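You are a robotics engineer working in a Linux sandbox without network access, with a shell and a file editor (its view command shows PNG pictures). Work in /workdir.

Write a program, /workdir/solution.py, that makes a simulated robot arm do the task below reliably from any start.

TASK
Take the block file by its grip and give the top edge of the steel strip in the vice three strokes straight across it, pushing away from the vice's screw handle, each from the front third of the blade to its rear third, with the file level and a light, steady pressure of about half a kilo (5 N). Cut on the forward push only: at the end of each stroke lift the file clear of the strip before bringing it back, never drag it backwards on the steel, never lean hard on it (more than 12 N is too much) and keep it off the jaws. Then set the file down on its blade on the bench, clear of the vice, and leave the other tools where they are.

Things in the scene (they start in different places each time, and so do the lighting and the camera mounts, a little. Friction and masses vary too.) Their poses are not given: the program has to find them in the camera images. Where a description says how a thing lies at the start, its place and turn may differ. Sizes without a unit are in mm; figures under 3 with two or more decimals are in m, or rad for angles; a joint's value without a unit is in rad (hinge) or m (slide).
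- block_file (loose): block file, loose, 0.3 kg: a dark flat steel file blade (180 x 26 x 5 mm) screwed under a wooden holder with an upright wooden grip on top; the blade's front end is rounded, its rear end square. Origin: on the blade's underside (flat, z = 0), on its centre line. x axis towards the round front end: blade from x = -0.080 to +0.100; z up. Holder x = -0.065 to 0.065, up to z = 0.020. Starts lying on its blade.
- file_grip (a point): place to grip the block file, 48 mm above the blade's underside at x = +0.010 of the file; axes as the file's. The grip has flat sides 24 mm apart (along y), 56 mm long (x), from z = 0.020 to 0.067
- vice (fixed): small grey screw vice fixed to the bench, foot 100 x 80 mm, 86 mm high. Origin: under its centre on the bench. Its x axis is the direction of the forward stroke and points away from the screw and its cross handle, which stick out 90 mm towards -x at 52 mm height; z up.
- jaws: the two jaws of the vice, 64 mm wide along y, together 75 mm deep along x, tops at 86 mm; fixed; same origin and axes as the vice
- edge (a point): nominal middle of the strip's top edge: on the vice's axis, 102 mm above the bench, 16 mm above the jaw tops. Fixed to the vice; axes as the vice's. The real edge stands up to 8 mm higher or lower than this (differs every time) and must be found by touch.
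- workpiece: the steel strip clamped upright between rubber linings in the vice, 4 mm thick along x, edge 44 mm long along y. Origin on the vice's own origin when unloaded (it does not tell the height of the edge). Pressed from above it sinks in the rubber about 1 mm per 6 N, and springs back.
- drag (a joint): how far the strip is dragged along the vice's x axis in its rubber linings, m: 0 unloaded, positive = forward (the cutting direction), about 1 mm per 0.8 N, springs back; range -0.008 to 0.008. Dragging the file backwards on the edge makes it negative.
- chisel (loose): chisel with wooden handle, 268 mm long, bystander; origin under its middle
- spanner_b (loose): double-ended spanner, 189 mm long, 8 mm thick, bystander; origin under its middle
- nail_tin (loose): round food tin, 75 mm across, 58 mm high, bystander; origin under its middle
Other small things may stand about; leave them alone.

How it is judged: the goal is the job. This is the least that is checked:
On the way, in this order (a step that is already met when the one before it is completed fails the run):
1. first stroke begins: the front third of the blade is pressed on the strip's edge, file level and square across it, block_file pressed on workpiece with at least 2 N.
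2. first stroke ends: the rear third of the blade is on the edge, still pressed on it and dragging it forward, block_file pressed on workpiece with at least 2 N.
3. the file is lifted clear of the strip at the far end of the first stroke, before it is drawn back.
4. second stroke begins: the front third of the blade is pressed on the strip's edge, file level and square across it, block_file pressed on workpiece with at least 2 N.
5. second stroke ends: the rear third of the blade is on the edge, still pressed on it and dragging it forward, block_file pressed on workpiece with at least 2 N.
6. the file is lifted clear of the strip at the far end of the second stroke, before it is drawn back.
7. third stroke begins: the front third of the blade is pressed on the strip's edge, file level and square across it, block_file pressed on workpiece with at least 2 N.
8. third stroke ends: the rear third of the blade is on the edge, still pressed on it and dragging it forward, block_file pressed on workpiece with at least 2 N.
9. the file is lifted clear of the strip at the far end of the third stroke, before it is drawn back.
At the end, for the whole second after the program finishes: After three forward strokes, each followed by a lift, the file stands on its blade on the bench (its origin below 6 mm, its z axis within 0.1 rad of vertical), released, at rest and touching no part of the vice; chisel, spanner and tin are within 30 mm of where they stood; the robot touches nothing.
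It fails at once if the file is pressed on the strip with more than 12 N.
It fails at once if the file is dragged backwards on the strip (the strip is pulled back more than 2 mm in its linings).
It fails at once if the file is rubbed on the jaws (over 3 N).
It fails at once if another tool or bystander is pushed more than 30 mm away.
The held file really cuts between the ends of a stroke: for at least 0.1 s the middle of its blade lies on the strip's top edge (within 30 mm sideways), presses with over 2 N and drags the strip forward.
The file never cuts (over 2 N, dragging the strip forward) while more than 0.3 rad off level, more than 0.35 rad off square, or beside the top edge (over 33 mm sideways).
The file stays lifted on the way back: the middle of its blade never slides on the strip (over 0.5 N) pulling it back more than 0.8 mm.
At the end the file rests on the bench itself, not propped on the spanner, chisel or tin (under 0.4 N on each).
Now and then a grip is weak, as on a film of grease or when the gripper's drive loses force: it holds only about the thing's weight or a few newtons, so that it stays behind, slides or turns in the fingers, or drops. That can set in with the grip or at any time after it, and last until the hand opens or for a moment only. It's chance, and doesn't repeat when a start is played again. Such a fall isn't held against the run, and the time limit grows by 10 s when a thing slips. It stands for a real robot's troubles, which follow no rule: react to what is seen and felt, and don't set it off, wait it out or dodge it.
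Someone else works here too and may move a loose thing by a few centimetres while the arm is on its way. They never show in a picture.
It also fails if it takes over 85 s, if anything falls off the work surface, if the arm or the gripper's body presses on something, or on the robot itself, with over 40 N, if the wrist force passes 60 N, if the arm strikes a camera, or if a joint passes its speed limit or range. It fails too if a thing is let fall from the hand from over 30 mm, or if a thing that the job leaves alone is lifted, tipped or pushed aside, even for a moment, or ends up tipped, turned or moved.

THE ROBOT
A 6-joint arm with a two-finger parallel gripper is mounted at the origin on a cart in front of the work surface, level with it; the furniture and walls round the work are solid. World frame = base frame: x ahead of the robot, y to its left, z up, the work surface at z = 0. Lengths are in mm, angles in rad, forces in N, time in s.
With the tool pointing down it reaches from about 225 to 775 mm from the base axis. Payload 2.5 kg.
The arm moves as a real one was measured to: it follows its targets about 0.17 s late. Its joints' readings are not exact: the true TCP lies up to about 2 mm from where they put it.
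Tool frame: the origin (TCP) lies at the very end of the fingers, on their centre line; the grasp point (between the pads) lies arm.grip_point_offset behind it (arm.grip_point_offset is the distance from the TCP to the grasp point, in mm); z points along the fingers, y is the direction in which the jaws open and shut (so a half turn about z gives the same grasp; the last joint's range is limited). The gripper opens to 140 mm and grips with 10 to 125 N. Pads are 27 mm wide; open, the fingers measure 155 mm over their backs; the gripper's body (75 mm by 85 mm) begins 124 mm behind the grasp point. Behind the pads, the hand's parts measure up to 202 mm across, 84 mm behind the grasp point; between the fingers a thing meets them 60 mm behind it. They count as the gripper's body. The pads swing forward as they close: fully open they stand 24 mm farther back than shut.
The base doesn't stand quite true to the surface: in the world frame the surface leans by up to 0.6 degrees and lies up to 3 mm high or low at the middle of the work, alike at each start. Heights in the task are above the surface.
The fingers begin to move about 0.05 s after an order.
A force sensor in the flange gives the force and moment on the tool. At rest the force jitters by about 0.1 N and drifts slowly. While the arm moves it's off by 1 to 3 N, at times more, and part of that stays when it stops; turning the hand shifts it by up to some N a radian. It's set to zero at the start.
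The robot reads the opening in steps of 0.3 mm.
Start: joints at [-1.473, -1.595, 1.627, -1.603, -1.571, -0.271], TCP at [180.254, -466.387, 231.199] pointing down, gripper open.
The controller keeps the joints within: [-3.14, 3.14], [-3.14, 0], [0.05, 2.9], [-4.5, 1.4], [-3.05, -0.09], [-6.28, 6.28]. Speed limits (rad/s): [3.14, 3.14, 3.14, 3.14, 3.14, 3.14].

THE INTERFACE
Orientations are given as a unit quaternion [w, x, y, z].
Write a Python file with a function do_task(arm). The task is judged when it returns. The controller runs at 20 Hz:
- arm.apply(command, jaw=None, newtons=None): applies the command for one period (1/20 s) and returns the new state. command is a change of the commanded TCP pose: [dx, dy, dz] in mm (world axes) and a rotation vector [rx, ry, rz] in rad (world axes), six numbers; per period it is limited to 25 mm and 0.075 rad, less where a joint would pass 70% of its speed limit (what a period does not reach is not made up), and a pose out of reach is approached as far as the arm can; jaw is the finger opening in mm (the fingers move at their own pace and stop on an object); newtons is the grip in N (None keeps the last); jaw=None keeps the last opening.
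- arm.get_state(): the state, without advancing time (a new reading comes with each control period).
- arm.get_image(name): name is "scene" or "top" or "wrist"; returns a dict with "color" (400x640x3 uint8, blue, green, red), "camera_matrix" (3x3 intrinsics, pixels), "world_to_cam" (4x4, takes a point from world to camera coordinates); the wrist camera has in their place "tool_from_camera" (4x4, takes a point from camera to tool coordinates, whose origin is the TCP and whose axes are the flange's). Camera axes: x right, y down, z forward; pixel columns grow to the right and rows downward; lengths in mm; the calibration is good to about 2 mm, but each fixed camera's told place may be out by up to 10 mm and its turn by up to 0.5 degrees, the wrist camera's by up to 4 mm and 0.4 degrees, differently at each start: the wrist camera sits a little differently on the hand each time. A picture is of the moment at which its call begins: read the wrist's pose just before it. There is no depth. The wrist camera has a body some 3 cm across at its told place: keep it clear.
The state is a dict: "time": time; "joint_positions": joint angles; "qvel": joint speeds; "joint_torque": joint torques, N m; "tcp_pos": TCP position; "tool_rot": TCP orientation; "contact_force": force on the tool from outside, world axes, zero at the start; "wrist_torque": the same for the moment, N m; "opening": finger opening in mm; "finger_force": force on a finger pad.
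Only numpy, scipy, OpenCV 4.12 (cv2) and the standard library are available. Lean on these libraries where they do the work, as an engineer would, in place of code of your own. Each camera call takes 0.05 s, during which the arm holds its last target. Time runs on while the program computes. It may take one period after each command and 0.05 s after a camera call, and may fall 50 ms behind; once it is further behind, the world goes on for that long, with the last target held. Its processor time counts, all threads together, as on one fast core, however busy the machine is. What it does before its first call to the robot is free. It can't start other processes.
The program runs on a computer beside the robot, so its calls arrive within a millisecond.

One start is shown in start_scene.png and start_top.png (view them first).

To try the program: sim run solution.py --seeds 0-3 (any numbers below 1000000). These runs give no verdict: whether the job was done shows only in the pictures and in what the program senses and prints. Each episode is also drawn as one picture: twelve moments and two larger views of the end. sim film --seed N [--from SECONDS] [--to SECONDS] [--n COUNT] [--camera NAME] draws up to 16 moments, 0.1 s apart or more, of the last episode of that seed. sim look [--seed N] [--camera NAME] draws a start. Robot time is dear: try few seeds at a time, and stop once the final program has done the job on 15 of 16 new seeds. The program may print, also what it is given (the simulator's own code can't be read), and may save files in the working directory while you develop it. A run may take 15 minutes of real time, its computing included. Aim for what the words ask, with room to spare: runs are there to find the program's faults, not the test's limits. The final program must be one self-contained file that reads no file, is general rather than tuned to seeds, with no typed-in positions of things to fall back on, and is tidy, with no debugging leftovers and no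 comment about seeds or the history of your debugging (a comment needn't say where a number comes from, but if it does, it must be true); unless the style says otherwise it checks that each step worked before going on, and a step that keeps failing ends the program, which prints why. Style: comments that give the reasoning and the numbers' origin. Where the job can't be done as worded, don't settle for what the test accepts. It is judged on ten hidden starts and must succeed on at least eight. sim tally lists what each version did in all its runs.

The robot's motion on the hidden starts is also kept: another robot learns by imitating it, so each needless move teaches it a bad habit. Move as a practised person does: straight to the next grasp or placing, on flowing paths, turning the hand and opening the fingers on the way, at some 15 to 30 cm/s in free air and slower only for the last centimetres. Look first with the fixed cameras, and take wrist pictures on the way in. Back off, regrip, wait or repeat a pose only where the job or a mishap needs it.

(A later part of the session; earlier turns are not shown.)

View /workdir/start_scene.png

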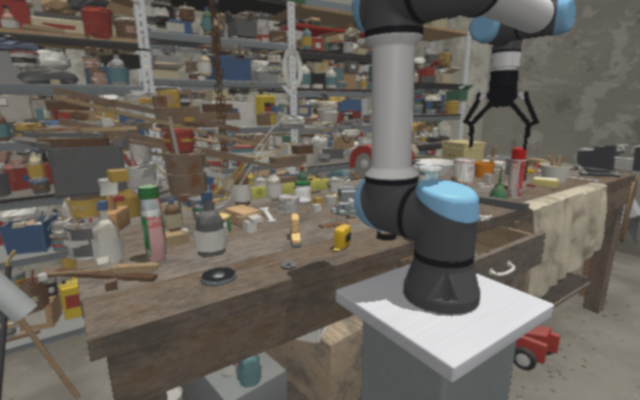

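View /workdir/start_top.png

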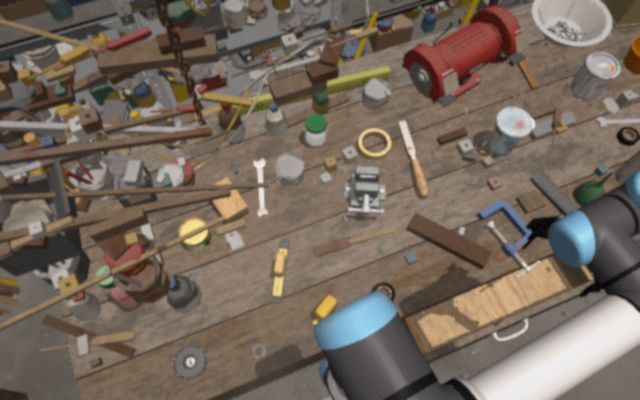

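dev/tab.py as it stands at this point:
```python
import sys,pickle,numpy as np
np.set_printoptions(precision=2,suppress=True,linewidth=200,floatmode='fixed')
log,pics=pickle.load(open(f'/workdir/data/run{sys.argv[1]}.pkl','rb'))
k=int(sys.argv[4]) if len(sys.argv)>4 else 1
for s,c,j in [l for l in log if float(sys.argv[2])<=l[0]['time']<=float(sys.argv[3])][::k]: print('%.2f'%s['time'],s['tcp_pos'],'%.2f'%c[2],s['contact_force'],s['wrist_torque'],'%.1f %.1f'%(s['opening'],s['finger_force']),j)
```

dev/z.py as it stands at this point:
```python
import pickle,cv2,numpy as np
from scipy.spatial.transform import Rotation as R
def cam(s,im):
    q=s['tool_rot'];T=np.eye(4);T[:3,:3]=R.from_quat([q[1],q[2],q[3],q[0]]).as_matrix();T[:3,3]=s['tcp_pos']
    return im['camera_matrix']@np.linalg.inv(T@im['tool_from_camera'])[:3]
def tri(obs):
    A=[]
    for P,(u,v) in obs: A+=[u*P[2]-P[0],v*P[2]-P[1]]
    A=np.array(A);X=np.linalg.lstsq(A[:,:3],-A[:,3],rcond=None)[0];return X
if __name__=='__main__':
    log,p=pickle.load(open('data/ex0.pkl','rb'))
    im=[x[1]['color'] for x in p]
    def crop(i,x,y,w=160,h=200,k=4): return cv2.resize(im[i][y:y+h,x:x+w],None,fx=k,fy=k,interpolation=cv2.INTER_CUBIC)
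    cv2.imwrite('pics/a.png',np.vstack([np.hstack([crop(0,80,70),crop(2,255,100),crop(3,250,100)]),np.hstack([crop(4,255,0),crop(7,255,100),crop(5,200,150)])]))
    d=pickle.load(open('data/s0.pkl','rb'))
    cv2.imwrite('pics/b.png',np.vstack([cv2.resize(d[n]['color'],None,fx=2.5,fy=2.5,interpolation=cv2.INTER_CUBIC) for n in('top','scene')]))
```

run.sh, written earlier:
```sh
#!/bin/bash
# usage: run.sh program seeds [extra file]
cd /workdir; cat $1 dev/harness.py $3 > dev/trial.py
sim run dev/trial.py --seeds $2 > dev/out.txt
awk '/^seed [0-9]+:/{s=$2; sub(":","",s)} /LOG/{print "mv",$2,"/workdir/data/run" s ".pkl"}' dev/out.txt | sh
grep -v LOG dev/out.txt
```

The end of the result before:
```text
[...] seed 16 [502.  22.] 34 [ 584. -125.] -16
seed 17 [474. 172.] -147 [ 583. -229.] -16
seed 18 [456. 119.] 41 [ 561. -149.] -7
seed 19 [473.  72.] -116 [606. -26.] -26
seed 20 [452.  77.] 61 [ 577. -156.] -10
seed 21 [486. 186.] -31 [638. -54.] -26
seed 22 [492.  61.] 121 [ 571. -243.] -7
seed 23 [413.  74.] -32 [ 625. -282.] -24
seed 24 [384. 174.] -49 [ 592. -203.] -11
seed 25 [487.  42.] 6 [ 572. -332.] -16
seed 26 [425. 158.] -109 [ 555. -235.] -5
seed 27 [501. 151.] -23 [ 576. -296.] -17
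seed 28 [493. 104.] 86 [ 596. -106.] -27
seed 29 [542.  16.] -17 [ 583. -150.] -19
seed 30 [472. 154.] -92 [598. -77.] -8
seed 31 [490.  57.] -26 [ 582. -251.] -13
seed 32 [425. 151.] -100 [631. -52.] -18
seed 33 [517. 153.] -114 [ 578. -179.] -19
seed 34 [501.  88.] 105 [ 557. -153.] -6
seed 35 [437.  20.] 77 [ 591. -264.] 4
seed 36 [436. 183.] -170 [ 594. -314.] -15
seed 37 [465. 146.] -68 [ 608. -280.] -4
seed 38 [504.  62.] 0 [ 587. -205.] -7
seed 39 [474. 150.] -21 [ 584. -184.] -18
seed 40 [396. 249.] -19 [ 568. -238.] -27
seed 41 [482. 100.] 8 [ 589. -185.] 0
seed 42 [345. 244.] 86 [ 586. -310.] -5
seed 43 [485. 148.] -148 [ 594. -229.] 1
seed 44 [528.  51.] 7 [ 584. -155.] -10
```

```bash
cd /workdir; for s in 13 15 19 21 29 36 40; do dev/run.sh solution.py $s | grep -v -E 'drawn|^1 run|printed'; done
```

```text
seed 13: ran (28.15 s, 0.25 s of it while the program computed)
  peaks (forces smoothed over 0.04 s; joint_speed as a share of its limit): {'wrist_N': 8.49, 'joint_speed': 0.49}; upsets: ['block_file was moved 32 mm at 2.8 s']
    12.1 s: stroke 1 at 4.9 N (3.8 to 6.0), edge at 110.1 mm
    16.7 s: stroke 2 at 5.1 N (4.1 to 6.1), edge at 109.8 mm
    21.3 s: stroke 3 at 4.9 N (3.8 to 6.0), edge at 110.0 mm
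    Done: three strokes made, and the file stands on the bench.
seed 15: ran (28.65 s, 0.25 s of it while the program computed)
  peaks (forces smoothed over 0.04 s; joint_speed as a share of its limit): {'wrist_N': 6.83, 'joint_speed': 0.27}
    12.0 s: stroke 1 at 5.0 N (3.6 to 6.6), edge at 102.7 mm
    16.7 s: stroke 2 at 4.9 N (3.5 to 6.5), edge at 102.7 mm
    21.7 s: stroke 3 at 4.9 N (3.9 to 6.3), edge at 102.7 mm
    Done: three strokes made, and the file stands on the bench.
seed 19: ran (29.07 s, 0.27 s of it while the program computed)
  peaks (forces smoothed over 0.04 s; joint_speed as a share of its limit): {'wrist_N': 12.89, 'joint_speed': 0.43}
    12.1 s: stroke 1 at 4.9 N (3.8 to 6.0), edge at 99.7 mm
    17.2 s: stroke 2 at 5.0 N (4.0 to 6.6), edge at 99.6 mm
    22.3 s: stroke 3 at 5.0 N (4.0 to 6.3), edge at 99.5 mm
    Done: three strokes made, and the file stands on the bench.
seed 21: ran (27.32 s, 0.23 s of it while the program computed)
  peaks (forces smoothed over 0.04 s; joint_speed as a share of its limit): {'wrist_N': 7.93, 'joint_speed': 0.27}
    11.2 s: stroke 1 at 5.0 N (4.1 to 6.1), edge at 110.7 mm
    16.2 s: stroke 2 at 4.9 N (3.7 to 6.1), edge at 110.7 mm
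    20.8 s: stroke 3 at 4.9 N (3.7 to 6.6), edge at 110.7 mm
    Done: three strokes made, and the file stands on the bench.
seed 29: ran (27.24 s, 0.24 s of it while the program computed)
  peaks (forces smoothed over 0.04 s; joint_speed as a share of its limit): {'wrist_N': 7.11, 'joint_speed': 0.24}
    11.5 s: stroke 1 at 4.9 N (3.6 to 6.4), edge at 95.4 mm
    16.1 s: stroke 2 at 4.9 N (3.5 to 6.4), edge at 95.5 mm
    21.0 s: stroke 3 at 4.9 N (3.7 to 5.8), edge at 95.5 mm
    Done: three strokes made, and the file stands on the bench.
seed 36: ran (31.67 s, 0.27 s of it while the program computed)
  peaks (forces smoothed over 0.04 s; joint_speed as a share of its limit): {'wrist_N': 12.52, 'joint_speed': 0.51}
    14.1 s: stroke 1 at 4.9 N (4.0 to 5.8), edge at 100.6 mm
    19.1 s: stroke 2 at 5.1 N (4.1 to 6.1), edge at 100.6 mm
    23.7 s: stroke 3 at 4.9 N (3.4 to 6.5), edge at 100.7 mm
    Done: three strokes made, and the file stands on the bench.
seed 40: ran (30.59 s, 0.24 s of it while the program computed)
  peaks (forces smoothed over 0.04 s; joint_speed as a share of its limit): {'wrist_N': 13.13, 'joint_speed': 0.36}
    13.4 s: stroke 1 at 5.0 N (3.7 to 6.2), edge at 105.8 mm
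    18.0 s: stroke 2 at 4.9 N (3.8 to 6.5), edge at 105.8 mm
    22.6 s: stroke 3 at 4.9 N (3.6 to 6.7), edge at 105.9 mm
    Done: three strokes made, and the file stands on the bench.
```

```bash
cd /workdir; python3 dev/plot.py 15,21; ls pics/film*_15.png pics/film*_21.png; cp $(ls -t pics/film*_15.png | head -1) pics/c.png
```

View /workdir/pics/a.png

View /workdir/pics/c.png

```text
pics/film_74_15.png
pics/film_76_21.png
```

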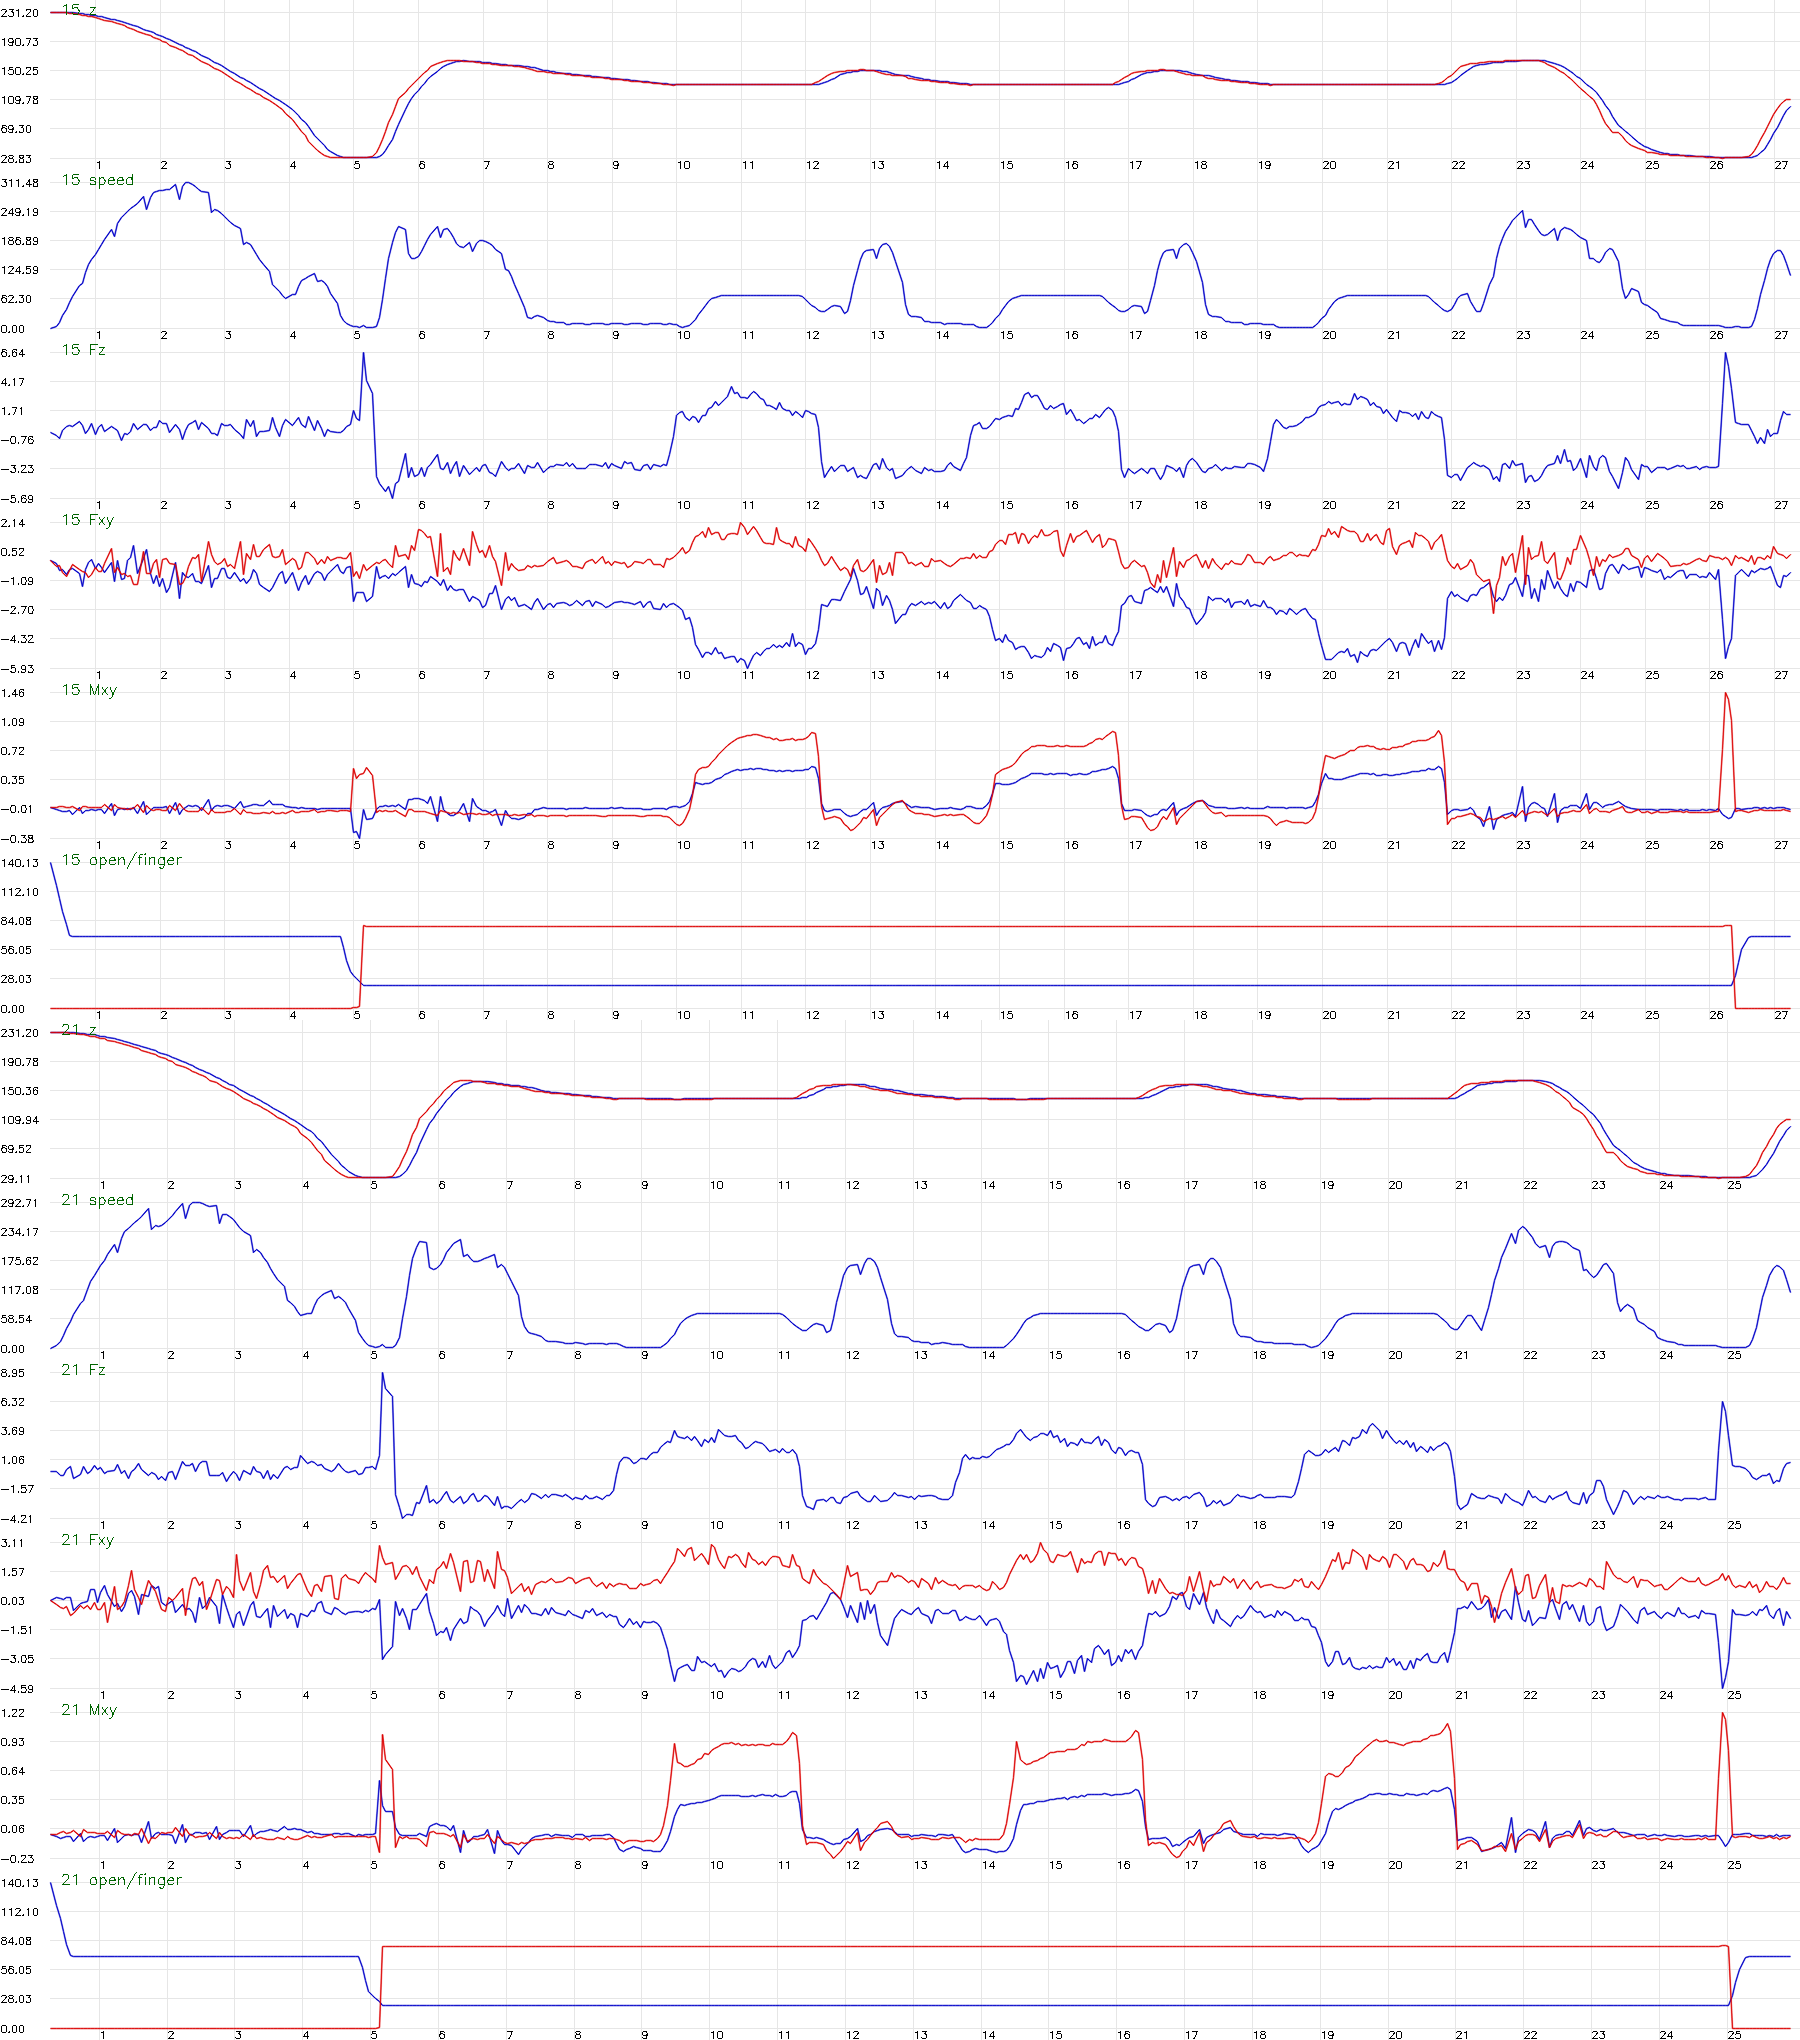

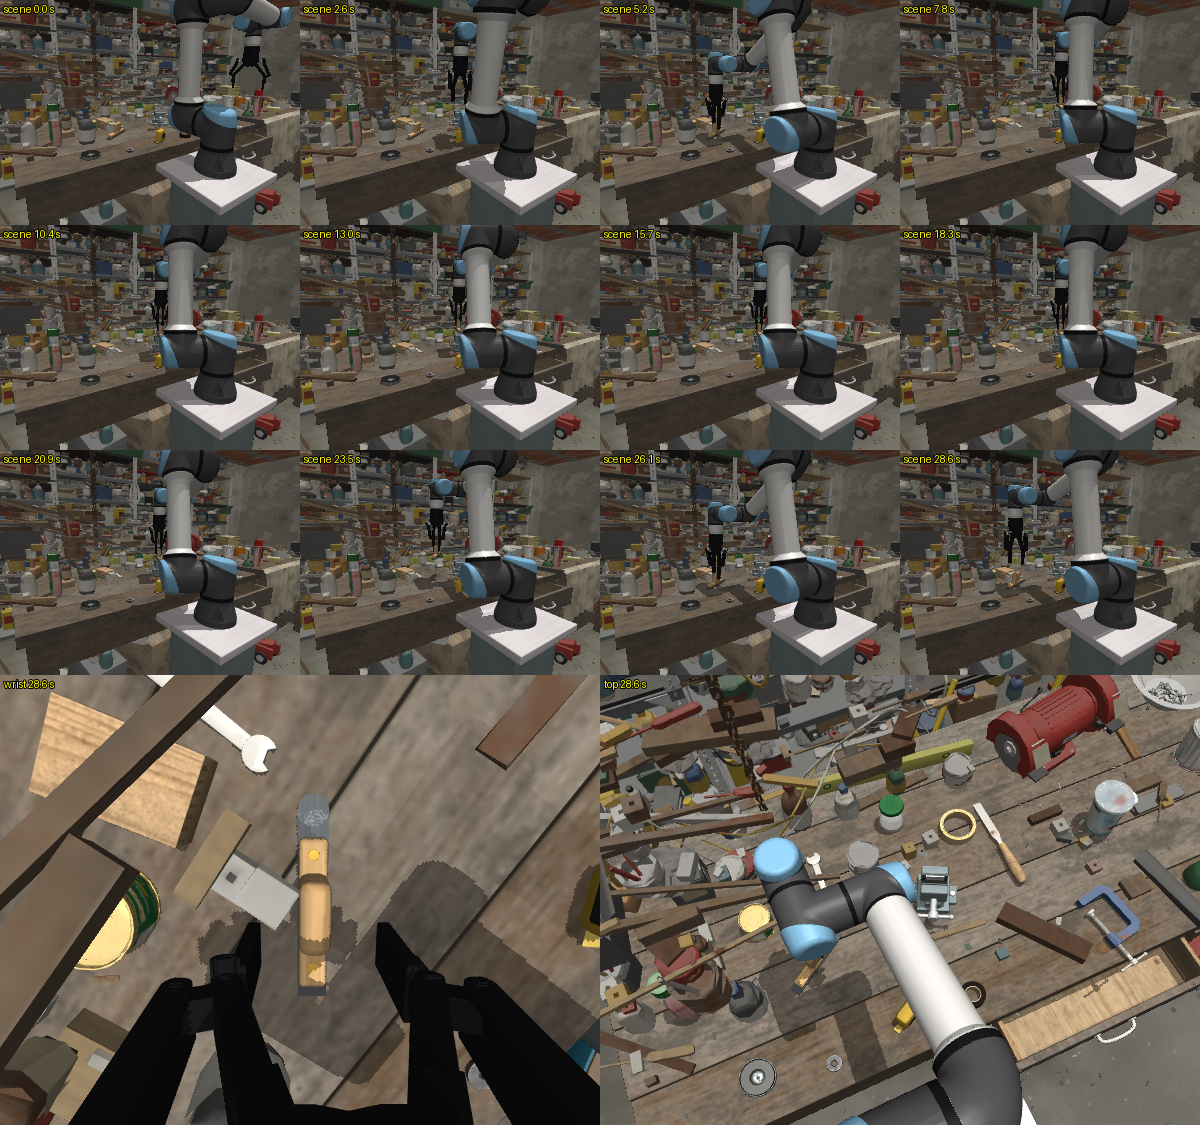

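```bash
cd /workdir; python3 dev/tab.py 15 4.4 5.3; python3 dev/tab.py 15 10 12.2 2; python3 - <<'E'
import pickle,cv2,numpy as np,sys
sys.path.insert(0,'dev');from z import *
log,pics=pickle.load(open('data/run15.pkl','rb'))
P=[p for p in pics if 3.6<p[1]['time']<5.5][::2]+pics[-2:]
cv2.imwrite('pics/b.png',np.hstack([cv2.resize(p[2]['color'][100:360,220:380],None,fx=2.4,fy=2.4) for p in P]));print([round(p[1]['time'],2) for p in P])
log,p=pickle.load(open('data/ex0.pkl','rb'));Q=[cam(*x) for x in p]
print(tri([(Q[6],(288.5,219)),(Q[7],(283,241))]),tri([(Q[6],(294,251)),(Q[7],(290,283))]))
E
```

View /workdir/pics/b.png

```text
4.44 [547.20 136.42  55.51] 39.40 [-0.55 -0.00  0.88] [-0.03 -0.06  0.00] 68.2 0.0 68.0
4.49 [547.23 136.32  50.44] 35.61 [-0.67  0.32  0.14] [-0.02 -0.04 -0.00] 68.2 0.0 68.0
4.54 [547.17 136.22  45.55] 32.59 [-1.07  0.10 -0.47] [-0.02 -0.04  0.00] 68.2 0.0 68.0
4.59 [547.11 136.13  41.18] 30.46 [-0.70  0.48  0.11] [-0.02 -0.03 -0.01] 68.2 0.0 68.0
4.64 [547.06 136.05  37.47] 29.20 [-0.59  0.26 -0.12] [-0.02 -0.03  0.01] 68.2 0.0 68.0
4.74 [547.02 135.93  32.32] 29.20 [-0.19  0.40 -0.15] [-0.02 -0.04 -0.00] 68.2 0.0 68.0
4.79 [546.96 135.90  30.94] 29.20 [-0.56  0.41 -0.19] [-0.02 -0.03  0.00] 68.2 0.0 34.0
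4.84 [546.96 135.87  30.16] 29.20 [-0.69  0.37 -0.01] [-0.02 -0.02  0.00] 58.1 0.0 34.0
4.89 [546.98 135.85  29.72] 29.20 [-0.32  0.34  0.38] [-0.02 -0.03  0.00] 45.7 0.0 34.0
4.94 [546.99 135.84  29.49] 29.20 [-0.27  0.70  0.54] [-0.02 -0.04  0.00] 34.9 0.0 31.0
4.99 [546.97 135.80  29.35] 29.20 [-2.21 -0.64  1.69] [-0.32  0.50 -0.01] 31.1 0.8 28.0
5.04 [546.91 135.75  29.26] 29.20 [-1.72 -0.35  1.00] [-0.31  0.38 -0.01] 28.0 0.9 25.0
5.09 [546.87 135.70  29.20] 29.20 [-1.71 -0.78  0.86] [-0.39  0.43 -0.00] 25.3 1.6 0
5.14 [547.05 135.79  29.41] 29.20 [-1.74  0.01  6.62] [-0.03  0.44  0.02] 21.8 79.2 0
5.19 [547.04 135.80  29.37] 29.20 [-2.20 -0.31  4.20] [-0.16  0.51  0.02] 21.8 78.6 0
5.29 [547.04 135.79  29.38] 31.17 [-1.95 -0.04  3.15] [-0.14  0.41  0.02] 21.8 78.6 0
10.04 [ 543.93 -156.28  130.43] 130.72 [-2.57  0.72  1.56] [-0.00 -0.22  0.03] 21.8 78.4 0
10.14 [ 544.02 -156.32  130.61] 130.68 [-3.24  0.65  1.10] [ 0.02 -0.13  0.03] 21.8 78.4 0
10.24 [ 544.79 -156.65  130.65] 130.58 [-3.67  1.24  1.18] [0.17 0.17 0.03] 21.8 78.4 0
10.34 [ 546.91 -157.71  130.61] 130.48 [-4.88  1.61  0.68] [0.30 0.49 0.00] 21.8 78.4 0
10.44 [ 550.80 -159.68  130.52] 130.37 [-5.02  1.52  1.25] [0.30 0.52 0.02] 21.8 78.4 0
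10.54 [ 556.13 -162.34  130.49] 130.29 [-5.14  1.70  1.93] [0.31 0.57 0.02] 21.8 78.4 0
10.64 [ 562.07 -165.31  130.43] 130.27 [-5.11  1.76  2.12] [0.36 0.68 0.01] 21.8 78.5 0
10.74 [ 568.23 -168.38  130.41] 130.26 [-5.38  1.43  2.63] [0.41 0.75 0.01] 21.8 78.5 0
10.84 [ 574.46 -171.48  130.40] 130.29 [-5.23  1.73  3.69] [0.45 0.82 0.02] 21.8 78.6 0
10.94 [ 580.71 -174.58  130.43] 130.40 [-5.61  1.69  3.25] [0.47 0.88 0.01] 21.8 78.6 0
11.04 [ 586.96 -177.69  130.50] 130.49 [-5.49  2.07  2.84] [0.47 0.90 0.02] 21.8 78.6 0
11.14 [ 593.22 -180.80  130.56] 130.56 [-5.51  1.92  3.04] [0.48 0.92 0.02] 21.8 78.6 0
11.24 [ 599.47 -183.92  130.62] 130.67 [-5.06  1.89  3.17] [0.49 0.92 0.01] 21.8 78.6 0
11.34 [ 605.73 -187.03  130.69] 130.78 [-5.00  1.23  2.60] [0.47 0.91 0.01] 21.8 78.6 0
11.44 [ 611.99 -190.15  130.76] 130.84 [-4.80  1.18  2.11] [0.46 0.89 0.02] 21.8 78.6 0
11.54 [ 618.25 -193.26  130.81] 130.87 [-4.78  2.05  1.76] [0.44 0.88 0.01] 21.8 78.6 0
11.64 [ 624.51 -196.38  130.84] 130.90 [-4.74  1.30  1.85] [0.45 0.86 0.01] 21.8 78.6 0
11.74 [ 630.77 -199.49  130.85] 130.91 [-4.69  1.21  1.71] [0.46 0.86 0.01] 21.8 78.6 0
11.84 [ 637.03 -202.60  130.86] 130.88 [-4.68  1.56  1.63] [0.46 0.86 0.01] 21.8 78.6 0
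11.94 [ 643.11 -205.64  130.82] 130.85 [-4.62  0.98  1.07] [0.46 0.87 0.02] 21.8 78.6 0
12.04 [ 648.34 -208.24  130.78] 130.80 [-4.83  1.46  1.63] [0.47 0.91 0.02] 21.8 78.6 0
12.14 [ 652.43 -210.28  130.82] 132.83 [-4.52  0.89  1.39] [0.50 0.94 0.01] 21.8 78.6 0
[3.94, 4.64, 26.49, 27.24]
[5.70310139e+02 1.45610155e+02 7.55368868e-03] [566.3520077  168.90337391  42.12410372]
```

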